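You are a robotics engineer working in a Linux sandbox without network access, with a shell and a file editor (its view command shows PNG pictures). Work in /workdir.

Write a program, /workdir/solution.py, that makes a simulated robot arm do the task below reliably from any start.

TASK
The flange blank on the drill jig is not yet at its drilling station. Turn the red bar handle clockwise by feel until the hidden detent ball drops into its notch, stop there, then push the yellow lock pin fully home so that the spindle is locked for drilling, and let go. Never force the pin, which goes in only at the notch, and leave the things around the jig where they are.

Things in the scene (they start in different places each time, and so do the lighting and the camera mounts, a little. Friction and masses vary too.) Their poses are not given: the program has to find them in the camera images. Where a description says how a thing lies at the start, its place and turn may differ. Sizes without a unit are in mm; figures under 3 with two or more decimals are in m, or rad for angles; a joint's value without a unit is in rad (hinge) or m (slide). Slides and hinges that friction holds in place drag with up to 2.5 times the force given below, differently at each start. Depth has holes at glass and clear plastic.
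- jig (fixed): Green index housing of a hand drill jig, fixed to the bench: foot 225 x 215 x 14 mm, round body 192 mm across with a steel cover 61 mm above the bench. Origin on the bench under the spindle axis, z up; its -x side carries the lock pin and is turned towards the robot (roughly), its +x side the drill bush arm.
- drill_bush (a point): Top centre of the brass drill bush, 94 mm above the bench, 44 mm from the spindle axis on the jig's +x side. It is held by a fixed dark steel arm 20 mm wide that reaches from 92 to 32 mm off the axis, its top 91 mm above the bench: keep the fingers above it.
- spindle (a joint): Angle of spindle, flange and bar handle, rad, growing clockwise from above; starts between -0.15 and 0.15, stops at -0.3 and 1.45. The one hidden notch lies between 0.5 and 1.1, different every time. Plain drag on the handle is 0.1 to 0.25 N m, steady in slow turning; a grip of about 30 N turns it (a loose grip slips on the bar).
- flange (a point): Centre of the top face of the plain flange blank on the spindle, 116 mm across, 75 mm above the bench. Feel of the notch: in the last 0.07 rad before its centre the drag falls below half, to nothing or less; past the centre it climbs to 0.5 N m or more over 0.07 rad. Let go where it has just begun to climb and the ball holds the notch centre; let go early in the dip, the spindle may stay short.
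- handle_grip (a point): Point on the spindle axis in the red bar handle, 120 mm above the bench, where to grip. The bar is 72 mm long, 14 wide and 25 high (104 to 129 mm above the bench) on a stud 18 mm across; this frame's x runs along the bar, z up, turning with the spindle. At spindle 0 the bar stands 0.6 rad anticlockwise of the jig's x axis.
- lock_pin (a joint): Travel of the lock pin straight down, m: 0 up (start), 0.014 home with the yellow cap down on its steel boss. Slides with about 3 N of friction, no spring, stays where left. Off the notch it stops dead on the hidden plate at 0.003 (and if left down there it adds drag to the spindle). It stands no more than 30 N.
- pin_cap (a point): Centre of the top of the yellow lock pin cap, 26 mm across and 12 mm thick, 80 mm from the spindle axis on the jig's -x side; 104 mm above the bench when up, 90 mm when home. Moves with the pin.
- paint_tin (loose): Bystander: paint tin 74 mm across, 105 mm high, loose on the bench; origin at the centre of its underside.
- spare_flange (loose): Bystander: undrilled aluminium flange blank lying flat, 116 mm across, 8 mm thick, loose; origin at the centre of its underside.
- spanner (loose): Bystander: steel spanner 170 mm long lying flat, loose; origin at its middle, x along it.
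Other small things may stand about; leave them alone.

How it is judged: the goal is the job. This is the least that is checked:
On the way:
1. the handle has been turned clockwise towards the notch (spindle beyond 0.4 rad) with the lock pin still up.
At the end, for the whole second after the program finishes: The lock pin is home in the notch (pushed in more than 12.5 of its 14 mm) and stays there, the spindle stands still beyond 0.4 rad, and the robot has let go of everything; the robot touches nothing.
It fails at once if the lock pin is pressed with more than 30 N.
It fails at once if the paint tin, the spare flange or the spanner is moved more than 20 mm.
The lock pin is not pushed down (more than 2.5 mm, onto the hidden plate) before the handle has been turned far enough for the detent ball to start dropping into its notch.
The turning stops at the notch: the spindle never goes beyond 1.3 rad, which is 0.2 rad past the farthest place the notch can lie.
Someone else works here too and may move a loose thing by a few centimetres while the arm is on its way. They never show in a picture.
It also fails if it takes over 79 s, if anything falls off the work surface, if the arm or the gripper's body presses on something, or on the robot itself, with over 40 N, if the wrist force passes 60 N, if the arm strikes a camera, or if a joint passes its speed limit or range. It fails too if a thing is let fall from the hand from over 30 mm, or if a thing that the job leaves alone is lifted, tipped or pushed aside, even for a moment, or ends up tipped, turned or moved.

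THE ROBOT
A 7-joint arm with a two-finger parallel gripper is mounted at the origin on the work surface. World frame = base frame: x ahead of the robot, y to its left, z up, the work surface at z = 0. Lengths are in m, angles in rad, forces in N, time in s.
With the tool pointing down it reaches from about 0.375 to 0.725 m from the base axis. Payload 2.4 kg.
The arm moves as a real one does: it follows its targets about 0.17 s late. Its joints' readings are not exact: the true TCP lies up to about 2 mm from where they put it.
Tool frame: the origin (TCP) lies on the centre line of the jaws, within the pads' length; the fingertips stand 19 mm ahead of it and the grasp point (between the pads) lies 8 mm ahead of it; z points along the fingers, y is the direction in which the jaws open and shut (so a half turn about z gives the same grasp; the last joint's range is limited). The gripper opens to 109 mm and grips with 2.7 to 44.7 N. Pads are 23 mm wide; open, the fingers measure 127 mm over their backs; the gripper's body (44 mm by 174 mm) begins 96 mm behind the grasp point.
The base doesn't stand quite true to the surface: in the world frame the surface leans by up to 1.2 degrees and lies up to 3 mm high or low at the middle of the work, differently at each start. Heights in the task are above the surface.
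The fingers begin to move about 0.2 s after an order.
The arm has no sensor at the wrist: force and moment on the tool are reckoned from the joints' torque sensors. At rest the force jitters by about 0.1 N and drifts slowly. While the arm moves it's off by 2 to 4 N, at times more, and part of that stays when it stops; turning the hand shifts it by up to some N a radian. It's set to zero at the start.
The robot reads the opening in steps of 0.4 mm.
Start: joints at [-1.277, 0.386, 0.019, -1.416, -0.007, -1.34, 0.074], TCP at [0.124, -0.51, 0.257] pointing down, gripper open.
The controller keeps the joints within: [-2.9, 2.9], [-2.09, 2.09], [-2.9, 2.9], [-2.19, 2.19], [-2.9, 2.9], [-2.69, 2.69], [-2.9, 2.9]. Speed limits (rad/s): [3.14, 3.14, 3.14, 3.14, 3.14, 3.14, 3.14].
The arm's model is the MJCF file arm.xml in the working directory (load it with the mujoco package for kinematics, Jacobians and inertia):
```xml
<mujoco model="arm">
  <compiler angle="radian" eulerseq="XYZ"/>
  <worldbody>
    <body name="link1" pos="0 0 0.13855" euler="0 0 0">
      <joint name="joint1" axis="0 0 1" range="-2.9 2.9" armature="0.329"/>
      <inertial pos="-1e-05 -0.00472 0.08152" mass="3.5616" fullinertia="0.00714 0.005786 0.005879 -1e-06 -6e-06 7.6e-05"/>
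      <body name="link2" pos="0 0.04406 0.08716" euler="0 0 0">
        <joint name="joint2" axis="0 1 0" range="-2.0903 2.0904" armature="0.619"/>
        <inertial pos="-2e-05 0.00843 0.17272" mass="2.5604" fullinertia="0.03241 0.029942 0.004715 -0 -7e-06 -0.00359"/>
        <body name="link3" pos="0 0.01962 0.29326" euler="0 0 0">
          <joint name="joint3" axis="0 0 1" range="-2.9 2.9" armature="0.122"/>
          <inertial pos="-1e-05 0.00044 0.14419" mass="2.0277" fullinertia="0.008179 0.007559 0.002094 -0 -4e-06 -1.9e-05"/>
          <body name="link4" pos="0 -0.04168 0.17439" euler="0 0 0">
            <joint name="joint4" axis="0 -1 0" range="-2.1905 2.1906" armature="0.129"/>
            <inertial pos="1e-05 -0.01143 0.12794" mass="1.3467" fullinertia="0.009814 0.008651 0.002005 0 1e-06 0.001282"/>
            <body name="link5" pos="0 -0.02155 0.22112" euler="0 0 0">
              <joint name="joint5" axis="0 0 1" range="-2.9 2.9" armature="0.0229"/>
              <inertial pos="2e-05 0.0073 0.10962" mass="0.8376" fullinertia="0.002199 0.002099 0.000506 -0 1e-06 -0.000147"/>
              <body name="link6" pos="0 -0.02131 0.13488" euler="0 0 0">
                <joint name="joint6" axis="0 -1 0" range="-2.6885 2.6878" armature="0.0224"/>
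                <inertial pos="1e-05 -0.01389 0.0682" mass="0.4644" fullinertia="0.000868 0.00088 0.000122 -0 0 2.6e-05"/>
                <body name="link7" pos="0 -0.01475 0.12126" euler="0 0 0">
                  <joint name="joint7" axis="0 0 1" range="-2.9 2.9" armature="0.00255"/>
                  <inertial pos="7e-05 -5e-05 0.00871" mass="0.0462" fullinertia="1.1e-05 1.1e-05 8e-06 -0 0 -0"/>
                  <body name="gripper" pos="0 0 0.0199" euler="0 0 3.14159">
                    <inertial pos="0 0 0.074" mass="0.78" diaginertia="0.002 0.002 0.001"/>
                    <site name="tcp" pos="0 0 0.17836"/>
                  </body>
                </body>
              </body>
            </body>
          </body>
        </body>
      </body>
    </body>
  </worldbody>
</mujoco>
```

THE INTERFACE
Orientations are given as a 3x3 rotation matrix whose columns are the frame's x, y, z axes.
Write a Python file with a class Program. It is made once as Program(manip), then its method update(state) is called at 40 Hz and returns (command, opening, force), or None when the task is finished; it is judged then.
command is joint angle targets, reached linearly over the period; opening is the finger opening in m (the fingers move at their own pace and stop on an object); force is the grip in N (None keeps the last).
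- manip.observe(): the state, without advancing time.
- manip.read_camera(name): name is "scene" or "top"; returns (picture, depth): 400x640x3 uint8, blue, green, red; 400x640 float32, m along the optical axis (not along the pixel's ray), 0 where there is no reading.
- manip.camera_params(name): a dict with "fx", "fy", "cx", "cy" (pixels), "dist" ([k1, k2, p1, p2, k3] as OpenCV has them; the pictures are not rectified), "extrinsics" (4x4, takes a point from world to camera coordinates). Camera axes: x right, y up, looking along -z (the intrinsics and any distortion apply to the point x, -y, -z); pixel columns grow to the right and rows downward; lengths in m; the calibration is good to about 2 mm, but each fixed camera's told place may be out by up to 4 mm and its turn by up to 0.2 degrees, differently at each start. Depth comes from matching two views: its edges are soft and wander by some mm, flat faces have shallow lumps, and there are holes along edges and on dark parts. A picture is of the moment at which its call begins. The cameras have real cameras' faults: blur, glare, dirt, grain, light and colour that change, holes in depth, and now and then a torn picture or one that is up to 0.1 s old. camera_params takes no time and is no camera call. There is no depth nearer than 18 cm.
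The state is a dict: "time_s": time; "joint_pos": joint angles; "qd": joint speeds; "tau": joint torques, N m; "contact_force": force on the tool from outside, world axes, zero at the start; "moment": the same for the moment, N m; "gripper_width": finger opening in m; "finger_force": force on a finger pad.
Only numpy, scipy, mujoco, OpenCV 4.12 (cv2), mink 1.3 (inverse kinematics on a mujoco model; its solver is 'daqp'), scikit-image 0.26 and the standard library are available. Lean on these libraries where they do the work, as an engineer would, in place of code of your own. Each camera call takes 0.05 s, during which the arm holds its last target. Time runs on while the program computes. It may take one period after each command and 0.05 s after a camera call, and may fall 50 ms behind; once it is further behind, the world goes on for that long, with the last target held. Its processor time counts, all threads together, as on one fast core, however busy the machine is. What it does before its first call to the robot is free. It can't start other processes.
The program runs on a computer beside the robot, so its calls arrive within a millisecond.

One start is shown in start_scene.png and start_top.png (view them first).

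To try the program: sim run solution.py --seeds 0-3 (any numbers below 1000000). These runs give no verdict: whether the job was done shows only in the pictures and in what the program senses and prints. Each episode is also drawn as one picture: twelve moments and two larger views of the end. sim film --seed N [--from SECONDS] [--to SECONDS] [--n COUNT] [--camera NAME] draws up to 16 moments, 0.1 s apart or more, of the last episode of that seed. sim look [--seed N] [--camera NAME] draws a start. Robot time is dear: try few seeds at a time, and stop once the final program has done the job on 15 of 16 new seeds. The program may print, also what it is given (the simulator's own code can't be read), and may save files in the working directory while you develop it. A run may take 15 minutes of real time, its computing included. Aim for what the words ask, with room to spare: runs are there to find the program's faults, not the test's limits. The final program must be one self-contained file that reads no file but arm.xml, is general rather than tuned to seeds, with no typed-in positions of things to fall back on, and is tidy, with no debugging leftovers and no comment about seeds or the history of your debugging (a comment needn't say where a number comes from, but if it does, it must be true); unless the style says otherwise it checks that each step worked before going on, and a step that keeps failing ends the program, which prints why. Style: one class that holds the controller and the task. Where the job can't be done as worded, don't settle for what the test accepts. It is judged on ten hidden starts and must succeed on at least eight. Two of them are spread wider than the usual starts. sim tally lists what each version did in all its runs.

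View /workdir/start_scene.png

View /workdir/start_top.png

```bash
cd /workdir; ls -la; sim --help; sim run --help; nproc; python -V
```

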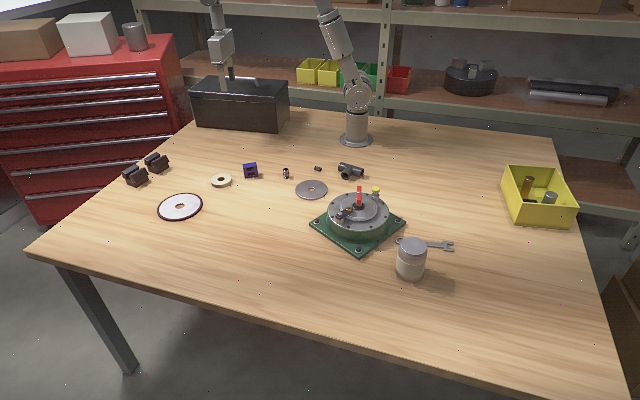

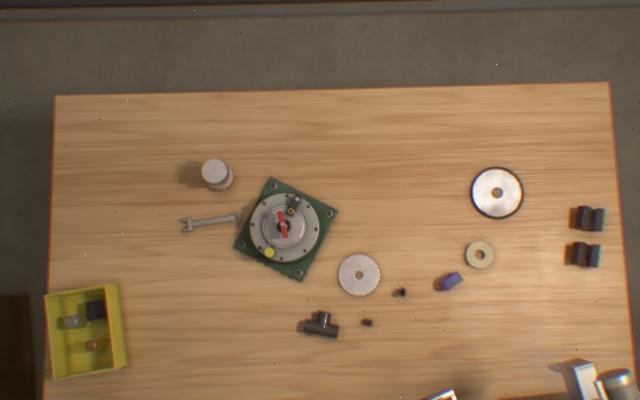

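```text
total 616
drwxr-xr-x  3 agent agent   4096 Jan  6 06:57 .
drwxr-xr-x 23 root  root    4096 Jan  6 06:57 ..
-rw-r--r--  1 agent agent   2414 Jan  1  1970 arm.xml
drwxr-xr-x  2 agent agent   4096 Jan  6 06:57 pics
-rw-r--r--  1 agent agent 369209 Jan  1  1970 start_scene.png
-rw-r--r--  1 agent agent 239290 Jan  1  1970 start_top.png
usage: sim [-h] {run,look,film,tally} ...

positional arguments:
  {run,look,film,tally}

options:
  -h, --help            show this help message and exit
usage: sim run [-h] [--seeds SEEDS] [--film] program

positional arguments:
  program

options:
  -h, --help     show this help message and exit
  --seeds SEEDS
  --film
4
Python 3.13.15
```

```bash
cd /workdir; mkdir -p data; cat > cap.py <<'E'
import numpy as np, pickle, time
class Program:
    def __init__(s, m): s.m=m
    def update(s, st):
        d={'st':st}
        for c in ('top','scene'):
            d[c+'_p']=s.m.camera_params(c)
            d[c]=[s.m.read_camera(c) for _ in range(6)]
        n='data/cap_%d.pkl'%int(time.time()*1000)
        pickle.dump(d,open(n,'wb')); print(n); print(d['top_p'],d['scene_p'],st)
        return None
E
sim run cap.py --seeds 0-5; ls data pics
```

```text
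seed 0: ran (1.9 s)
  peaks (forces smoothed over 0.04 s; joint_speed as a share of its limit): {'wrist_N': 0.11, 'joint_speed': 0.0}
  printed:
    data/cap_1799218690359.pkl
    {'fx': 600.9, 'fy': 600.9, 'cx': 331.6, 'cy': 211.7, 'dist': array([0.0297, 0.    , 0.    , 0.    , 0.    ]), 'extrinsics': array([[ 0.01244802, -0.99986912, -0.01033378, -0.00612616],
           [ 0.99193248,  0.01104403,  0.12628535, -0.57618665],
           [-0.1261547 , -0.01182241,  0.99194013, -1.62477493],
           [ 0.        ,  0.        ,  0.        ,  1.        ]])} {'fx': 381.5944444444445, 'fy': 381.5944444444445, 'cx': 319.5, 'cy': 199.5, 'dist': array([0., 0., 0., 0., 0.]), 'extrinsics': array([[-0.34382901,  0.93888012,  0.01690368,  0.19538811],
           [-0.57775759, -0.22570373,  0.78438128,  0.25406294],
           [ 0.74025521,  0.2599268 ,  0.62004861, -1.64330085],
           [ 0.        ,  0.        ,  0.        ,  1.        ]])} {'time_s': 0.0, 'joint_pos': array([-1.2746882 ,  0.38573144,  0.02197282, -1.41637331, -0.00472315,
           -1.34182317,  0.0758476 ]), 'qd': array([-0.00390627, -0.00173519, -0.00323366,  0.00047962, -0.00154524,
            0.00429111,  0.00019191]), 'tau': array([-8.89606740e-02, -2.37451984e+01, -1.00366864e+00,  1.04654407e+01,
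           -3.56155458e-01,  4.38517361e-02,  1.38275544e-02]), 'contact_force': array([0., 0., 0.]), 'moment': array([-0.00222885, -0.0014417 , -0.00335254]), 'finger_force': 0.0, 'gripper_width': 0.109056}
seed 1: ran (1.9 s)
  peaks (forces smoothed over 0.04 s; joint_speed as a share of its limit): {'wrist_N': 0.06, 'joint_speed': 0.0}
  printed:
    data/cap_1799218689951.pkl
    {'fx': 600.9, 'fy': 600.9, 'cx': 331.6, 'cy': 211.7, 'dist': array([0.0297, 0.    , 0.    , 0.    , 0.    ]), 'extrinsics': array([[ 0.01448822, -0.99969217,  0.0201411 , -0.017811  ],
           [ 0.99343064,  0.01667843,  0.11321393, -0.58212183],
           [-0.113515  ,  0.01836851,  0.99336647, -1.61270241],
           [ 0.        ,  0.        ,  0.        ,  1.        ]])} {'fx': 381.5944444444445, 'fy': 381.5944444444445, 'cx': 319.5, 'cy': 199.5, 'dist': array([0., 0., 0., 0., 0.]), 'extrinsics': array([[-0.36266647,  0.93184718, -0.01156979,  0.21809659],
           [-0.58388815, -0.21753286,  0.7821471 ,  0.28062098],
           [ 0.72632476,  0.29041399,  0.6229864 , -1.62988834],
           [ 0.        ,  0.        ,  0.        ,  1.        ]])} {'time_s': 0.0, 'joint_pos': array([-1.2793737 ,  0.38573768,  0.02188963, -1.41638118, -0.00470395,
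           -1.34141812,  0.07530814]), 'qd': array([-0.00304155, -0.00044652,  0.00292003,  0.00337093,  0.00141127,
           -0.00205931,  0.00124246]), 'tau': array([ 2.63774424e-01, -2.39060527e+01, -9.23038888e-01,  1.04521996e+01,
           -3.64821571e-01, -2.10432793e-02,  2.22527327e-02]), 'contact_force': array([0., 0., 0.]), 'moment': array([ 0.00330832, -0.00756929,  0.00223945]), 'finger_force': 0.0, 'gripper_width': 0.109056}
seed 2: ran (1.9 s)
  peaks (forces smoothed over 0.04 s; joint_speed as a share of its limit): {'wrist_N': 0.28, 'joint_speed': 0.0}
  printed:
    data/cap_1799218689893.pkl
    {'fx': 600.9, 'fy': 600.9, 'cx': 331.6, 'cy': 211.7, 'dist': array([0.0297, 0.    , 0.    , 0.    , 0.    ]), 'extrinsics': array([[ 0.00274509, -0.99936501, -0.03552531,  0.02701392],
           [ 0.99174697, -0.00183298,  0.12819748, -0.56832739],
           [-0.12818119, -0.03558403,  0.99111218, -1.60303368],
           [ 0.        ,  0.        ,  0.        ,  1.        ]])} {'fx': 381.5944444444445, 'fy': 381.5944444444445, 'cx': 319.5, 'cy': 199.5, 'dist': array([0., 0., 0., 0., 0.]), 'extrinsics': array([[-0.37114042,  0.92820257,  0.02635881,  0.19804895],
           [-0.57222138, -0.25097345,  0.78075285,  0.24704763],
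           [ 0.73131216,  0.27468587,  0.62428374, -1.62116713],
           [ 0.        ,  0.        ,  0.        ,  1.        ]])} {'time_s': 0.0, 'joint_pos': array([-1.27478682,  0.38573138,  0.02179441, -1.41637257, -0.00469075,
           -1.34184437,  0.07360929]), 'qd': array([-0.00220887,  0.00066026,  0.00210829, -0.00213473,  0.0074099 ,
            0.0017332 , -0.00193857]), 'tau': array([-2.79985602e-01, -2.36740579e+01, -1.07134447e+00,  1.04649598e+01,
           -4.14713739e-01,  5.68900480e-02,  5.71459763e-03]), 'contact_force': array([0., 0., 0.]), 'moment': array([ 0.00083319,  0.00434681, -0.00236743]), 'finger_force': 0.0, 'gripper_width': 0.109056}
seed 3: ran (1.9 s)
  peaks (forces smoothed over 0.04 s; joint_speed as a share of its limit): {'wrist_N': 0.29, 'joint_speed': 0.0}
  printed:
    data/cap_1799218689864.pkl
    {'fx': 600.9, 'fy': 600.9, 'cx': 331.6, 'cy': 211.7, 'dist': array([0.0297, 0.    , 0.    , 0.    , 0.    ]), 'extrinsics': array([[ 0.01492125, -0.99985381, -0.00834932, -0.01263867],
           [ 0.9930241 ,  0.01384151,  0.11709636, -0.55468231],
           [-0.11696367, -0.0100383 ,  0.99308546, -1.63774941],
           [ 0.        ,  0.        ,  0.        ,  1.        ]])} {'fx': 381.5944444444445, 'fy': 381.5944444444445, 'cx': 319.5, 'cy': 199.5, 'dist': array([0., 0., 0., 0., 0.]), 'extrinsics': array([[-0.37570171,  0.9267251 , -0.0053671 ,  0.226467  ],
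           [-0.57824914, -0.22989323,  0.78280077,  0.24231454],
           [ 0.72420726,  0.2972031 ,  0.62224927, -1.62697617],
           [ 0.        ,  0.        ,  0.        ,  1.        ]])} {'time_s': 0.0, 'joint_pos': array([-1.27449402,  0.38573367,  0.02182655, -1.41927806, -0.00481956,
           -1.33856389,  0.07257519]), 'qd': array([ 2.47262592e-05,  1.33509228e-03, -8.93691570e-04, -1.80387401e-03,
           -9.20550176e-04, -2.23263557e-03,  1.85346216e-04]), 'tau': array([-6.87210916e-01, -2.40070444e+01, -1.23145543e+00,  8.46898900e+00,
           -3.76671595e-01, -3.85816335e-02,  1.59328839e-02]), 'contact_force': array([0., 0., 0.]), 'moment': array([-0.00220183, -0.00306095, -0.00468072]), 'finger_force': 0.0, 'gripper_width': 0.109056}
seed 4: ran (1.9 s)
  peaks (forces smoothed over 0.04 s; joint_speed as a share of its limit): {'wrist_N': 0.06, 'joint_speed': 0.0}
  printed:
    data/cap_1799218697301.pkl
    {'fx': 600.9, 'fy': 600.9, 'cx': 331.6, 'cy': 211.7, 'dist': array([0.0297, 0.    , 0.    , 0.    , 0.    ]), 'extrinsics': array([[-2.58791390e-02, -9.99665015e-01,  3.56363515e-04,
             6.64005720e-03],
           [ 9.93068791e-01, -2.56674895e-02,  1.14697669e-01,
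            -5.95752398e-01],
           [-1.14650100e-01,  3.32217042e-03,  9.93400381e-01,
            -1.63752007e+00],
           [ 0.00000000e+00,  0.00000000e+00,  0.00000000e+00,
             1.00000000e+00]])} {'fx': 381.5944444444445, 'fy': 381.5944444444445, 'cx': 319.5, 'cy': 199.5, 'dist': array([0., 0., 0., 0., 0.]), 'extrinsics': array([[-0.35700069,  0.93393831,  0.01759924,  0.19823026],
           [-0.52896824, -0.21765666,  0.82025495,  0.19038581],
           [ 0.76989811,  0.28352214,  0.57172729, -1.66418915],
           [ 0.        ,  0.        ,  0.        ,  1.        ]])} {'time_s': 0.0, 'joint_pos': array([-1.27933834,  0.38573735,  0.02187777, -1.4192437 , -0.00467557,
           -1.33875272,  0.07528785]), 'qd': array([-0.00150673, -0.00182531, -0.0017764 ,  0.0006319 , -0.0007956 ,
           -0.00047838,  0.00010966]), 'tau': array([ 2.54216236e-01, -2.40218662e+01, -9.65364744e-01,  8.46215078e+00,
           -3.79484061e-01, -5.61355587e-02, -6.03323608e-03]), 'contact_force': array([0., 0., 0.]), 'moment': array([ 0.00869405, -0.00624443,  0.00933641]), 'finger_force': 0.0, 'gripper_width': 0.109056}
seed 5: ran (1.9 s)
  peaks (forces smoothed over 0.04 s; joint_speed as a share of its limit): {'wrist_N': 0.13, 'joint_speed': 0.0}
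  printed:
    data/cap_1799218697354.pkl
    {'fx': 600.9, 'fy': 600.9, 'cx': 331.6, 'cy': 211.7, 'dist': array([0.0297, 0.    , 0.    , 0.    , 0.    ]), 'extrinsics': array([[-0.00555346, -0.99989972, -0.01302702, -0.00559327],
           [ 0.99282742, -0.00706908,  0.11934714, -0.57126564],
           [-0.11942726, -0.01227079,  0.99276712, -1.63962633],
           [ 0.        ,  0.        ,  0.        ,  1.        ]])} {'fx': 381.5944444444445, 'fy': 381.5944444444445, 'cx': 319.5, 'cy': 199.5, 'dist': array([0., 0., 0., 0., 0.]), 'extrinsics': array([[-0.36728201,  0.9299847 ,  0.01524395,  0.22313933],
           [-0.55974754, -0.23409286,  0.79491083,  0.23526643],
           [ 0.74282341,  0.28342368,  0.60653474, -1.65317429],
           [ 0.        ,  0.        ,  0.        ,  1.        ]])} {'time_s': 0.0, 'joint_pos': array([-1.27466457,  0.38572991,  0.02195562, -1.41925926, -0.00456791,
           -1.34185084,  0.07275273]), 'qd': array([-1.73526920e-03, -3.33126057e-03,  1.63212772e-03,  4.80083070e-05,
            7.20753461e-03, -2.48115773e-03,  6.87890416e-04]), 'tau': array([ -0.12550174, -23.595445  ,  -0.99126327,   8.49908805,
            -0.41722019,   0.05796465,   0.02815019]), 'contact_force': array([0., 0., 0.]), 'moment': array([-0.00073475,  0.00196669,  0.00315262]), 'finger_force': 0.0, 'gripper_width': 0.109056}
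6 run
data:
cap_1799218689864.pkl
cap_1799218689893.pkl
cap_1799218689951.pkl
cap_1799218690359.pkl
cap_1799218697301.pkl
cap_1799218697354.pkl

pics:
```

```bash
cd /workdir; cat > v.py <<'E'
import numpy as np,cv2,pickle,glob
rows=[]
for f in sorted(glob.glob('data/cap*')):
    d=pickle.load(open(f,'rb')); row=[]
    for c,h in (('top',60),('scene',60)):
        im=np.median([a for a,b in d[c]],0).astype(np.uint8); dp=d[c][0][1]
        hsv=cv2.cvtColor(im,cv2.COLOR_BGR2HSV)
        g=((hsv[...,0]>45)&(hsv[...,0]<90)&(hsv[...,1]>70)).astype(np.uint8); g[:110]=0
        g=cv2.morphologyEx(g,cv2.MORPH_CLOSE,np.ones((9,9)))
        n,l,s,ce=cv2.connectedComponentsWithStats(g); k=1+np.argmax(s[1:,4]); x=s[k,0]+s[k,2]//2;y=s[k,1]+s[k,3]//2
        cr=lambda a:cv2.resize(a[y-h:y+h,x-h:x+h],(480,480),interpolation=cv2.INTER_NEAREST)
        dd=cr(dp); m=np.median(dd[dd>0])
        row+= [cr(d[c][0][0]), cv2.applyColorMap(np.clip((dd-m+.13)/.2*255,0,255).astype(np.uint8),cv2.COLORMAP_TURBO)]
    rows.append(np.hstack(row))
cv2.imwrite('a.png',np.vstack(rows[:3]));cv2.imwrite('b.png',np.vstack(rows[3:]))
E
python v.py
```

View /workdir/a.png

View /workdir/b.png

```text
Traceback (most recent call last):
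  File "/workdir/v.py", line 12, in <module>
    dd=cr(dp); m=np.median(dd[dd>0])
  File "/workdir/v.py", line 11, in <lambda>
    cr=lambda a:cv2.resize(a[y-h:y+h,x-h:x+h],(480,480),interpolation=cv2.INTER_NEAREST)
                ~~~~~~~~~~^^^^^^^^^^^^^^^^^^^^^^^^^^^^^^^^^^^^^^^^^^^^^^^^^^^^^^^^^^^^^^
cv2.error: OpenCV(4.12.0) /io/opencv/modules/imgproc/src/resize.cpp:4208: error: (-215:Assertion failed) !ssize.empty() in function 'resize'
```

```text
The path /workdir/a.png does not exist. Please provide a valid path.
```

```text
The path /workdir/b.png does not exist. Please provide a valid path.
```

```bash
cd /workdir; sed -i 's/g\[:110\]=0/g[:110]=0;g[:,:100]=0;g[:,540:]=0;g[330:]=0/' v.py; python v.py
```

View /workdir/a.png

View /workdir/b.png

```text
Traceback (most recent call last):
  File "/workdir/v.py", line 10, in <module>
    n,l,s,ce=cv2.connectedComponentsWithStats(g); k=1+np.argmax(s[1:,4]); x=s[k,0]+s[k,2]//2;y=s[k,1]+s[k,3]//2
                                                      ~~~~~~~~~^^^^^^^^^
ValueError: attempt to get argmax of an empty sequence
```

```text
The path /workdir/a.png does not exist. Please provide a valid path.
```

```text
The path /workdir/b.png does not exist. Please provide a valid path.
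```

```bash
cd /workdir; cat > v0.py <<'E'
import numpy as np,cv2,pickle,glob
rows=[]
for f in sorted(glob.glob('data/cap*')):
    d=pickle.load(open(f,'rb')); rows.append(np.hstack([d['top'][0][0],d['scene'][0][0]]))
cv2.imwrite('a.png',np.hstack([np.vstack(rows[:3]),np.vstack(rows[3:])]))
E
python v0.py
```

View /workdir/a.png

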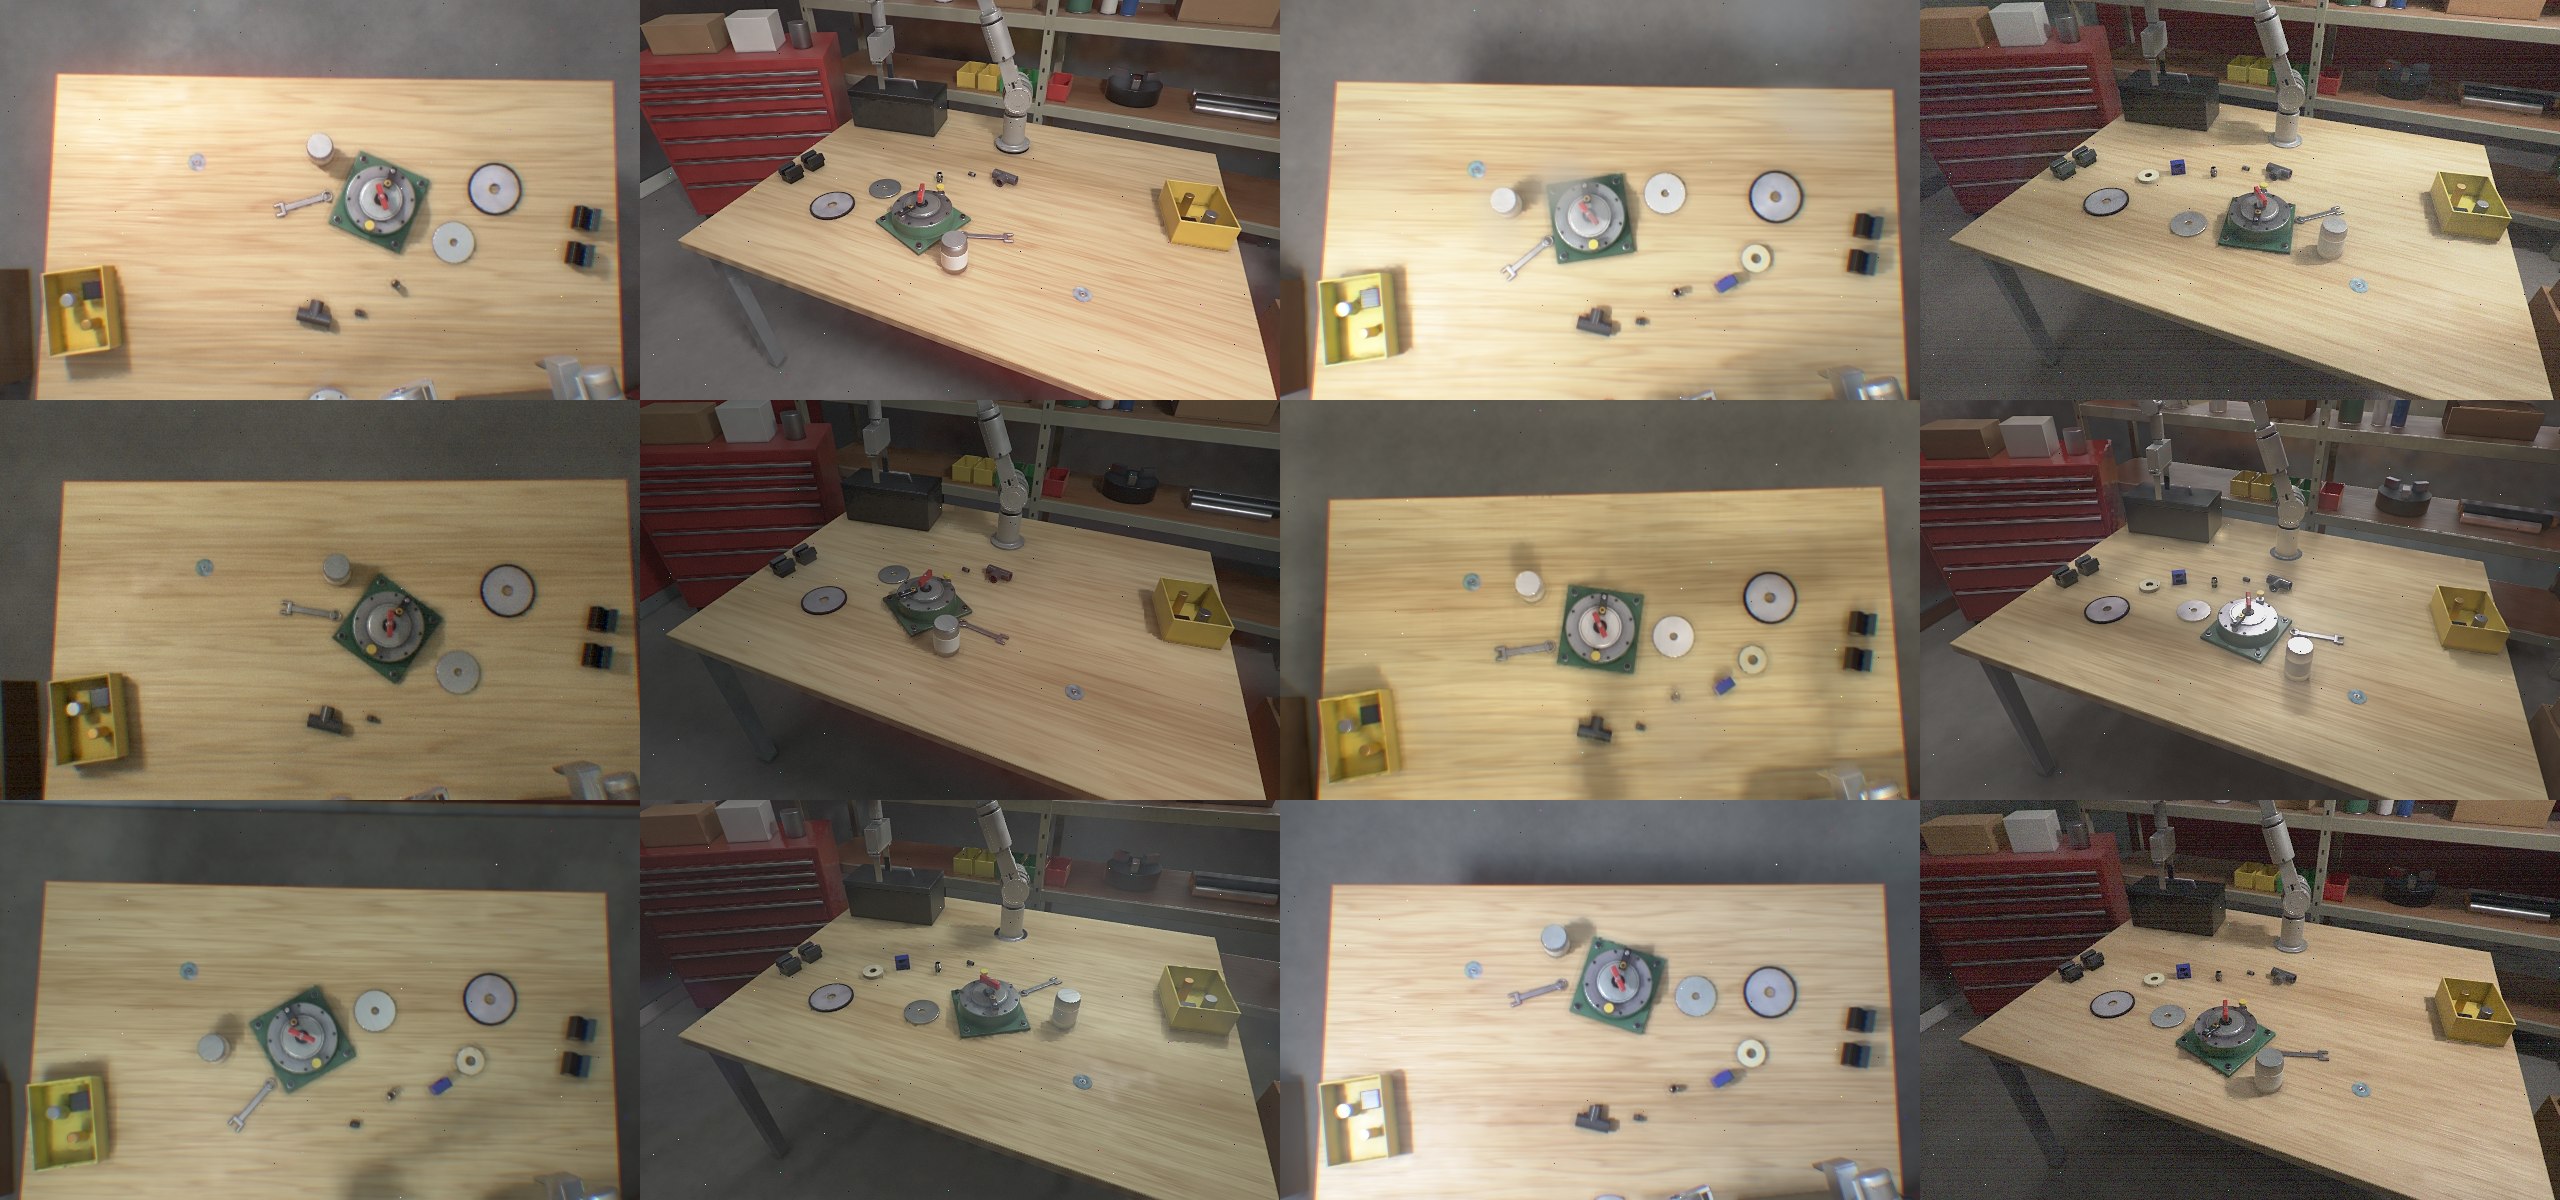

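```bash
cd /workdir; cat > v.py <<'E'
import numpy as np,cv2,pickle,glob
def cloud(p,dp):
    K=np.array([[p['fx'],0,p['cx']],[0,p['fy'],p['cy']],[0,0,1]])
    uv=np.stack(np.meshgrid(np.arange(640.),np.arange(400.)),-1).reshape(-1,1,2)
    n=cv2.undistortPoints(uv,K,p['dist']).reshape(400,640,2)
    c=np.stack([n[...,0]*dp,-n[...,1]*dp,-dp],-1); T=np.linalg.inv(p['extrinsics'])
    return c@T[:3,:3].T+T[:3,3]
def proj(p,P):
    c=P@p['extrinsics'][:3,:3].T+p['extrinsics'][:3,3]
    x=c[...,0]/-c[...,2];y=c[...,1]/c[...,2];r=1+p['dist'][0]*(x*x+y*y)
    return (x*r*p['fx']+p['cx']).astype('f4'),(y*r*p['fy']+p['cy']).astype('f4')
rows=[]
for f in sorted(glob.glob('data/cap*')):
    d=pickle.load(open(f,'rb')); row=[]
    for c in ('top','scene'):
        im=np.median([a for a,b in d[c]],0).astype(np.uint8); D=np.array([b for a,b in d[c]]); D[D==0]=np.nan; dp=np.nanmedian(D,0)
        P=cloud(d[c+'_p'],dp)
        m=(P[...,0]>.25)&(P[...,0]<.85)&(abs(P[...,1])<.5)&(abs(P[...,2])<.03)
        Q=P[m];A=np.c_[Q[:,:2]-[.55,0],np.ones(len(Q))];k=np.ones(len(Q),bool)
        for i in range(5):
            w=np.linalg.lstsq(A[k],Q[k,2],rcond=None)[0];r=Q[:,2]-A@w;k=abs(r)<2.5*r[k].std()
        print(f,c,w,r[k].std())
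        H=P[...,2]-((P[...,:2]-[.55,0])@w[:2]+w[2])
        if c=='top':
            m=(H>.05)&(H<.085)&(P[...,0]>.3)&(P[...,0]<.8)&(abs(P[...,1])<.4); ce=np.median(P[m],0);print(ce)
        u,v=proj(d[c+'_p'],ce); u=int(u);v=int(v);h=55
        cr=lambda a,i=cv2.INTER_CUBIC:cv2.resize(a[v-h:v+h,u-h:u+h],(480,480),interpolation=i)
        row+=[cr(im),cv2.applyColorMap(np.clip(np.nan_to_num(cr(H,0),nan=-1)/.15*255+20,0,255).astype('u1'),cv2.COLORMAP_TURBO)]
    rows.append(np.hstack(row))
cv2.imwrite('a.png',np.vstack(rows[:3]));cv2.imwrite('b.png',np.vstack(rows[3:]))
E
python -W ignore v.py
```

View /workdir/a.png

View /workdir/b.png

```text
data/cap_1799218689864.pkl top [0.02006912 0.00183614 0.00208995] 0.002922469415897517
[ 0.58610195 -0.12991021  0.06634204]
data/cap_1799218689864.pkl scene [ 0.01906541  0.00493556 -0.00344608] 0.0014018461346382645
data/cap_1799218689893.pkl top [0.00437932 0.01345952 0.00338555] 0.0027129430889853805
[ 0.52498028 -0.11595139  0.06512885]
data/cap_1799218689893.pkl scene [0.000953   0.015739   0.00121831] 0.0014129723633242227
data/cap_1799218689951.pkl top [-0.01707474  0.00211475 -0.00868044] 0.0027290187761089967
[0.50059208 0.07205995 0.05623819]
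data/cap_1799218689951.pkl scene [-0.0159069  -0.0001928  -0.00445277] 0.0014605377776329936
data/cap_1799218690359.pkl top [-0.00258817  0.01028408  0.0070565 ] 0.002757536333554107
[0.55742904 0.06293535 0.07237415]
data/cap_1799218690359.pkl scene [-0.00229506  0.01347187  0.00666882] 0.001432495551581524
data/cap_1799218697301.pkl top [-0.01185742 -0.00258798 -0.00671992] 0.002849015390652544
[0.55047618 0.02982016 0.05661145]
data/cap_1799218697301.pkl scene [-0.01601358 -0.00390966  0.00576396] 0.0013910563826876375
data/cap_1799218697354.pkl top [ 0.00093878  0.01613097 -0.00437056] 0.002787543427644052
[ 0.64934334 -0.02168156  0.0603029 ]
data/cap_1799218697354.pkl scene [-0.00148547  0.01558862 -0.0011622 ] 0.0014672090852266772
```

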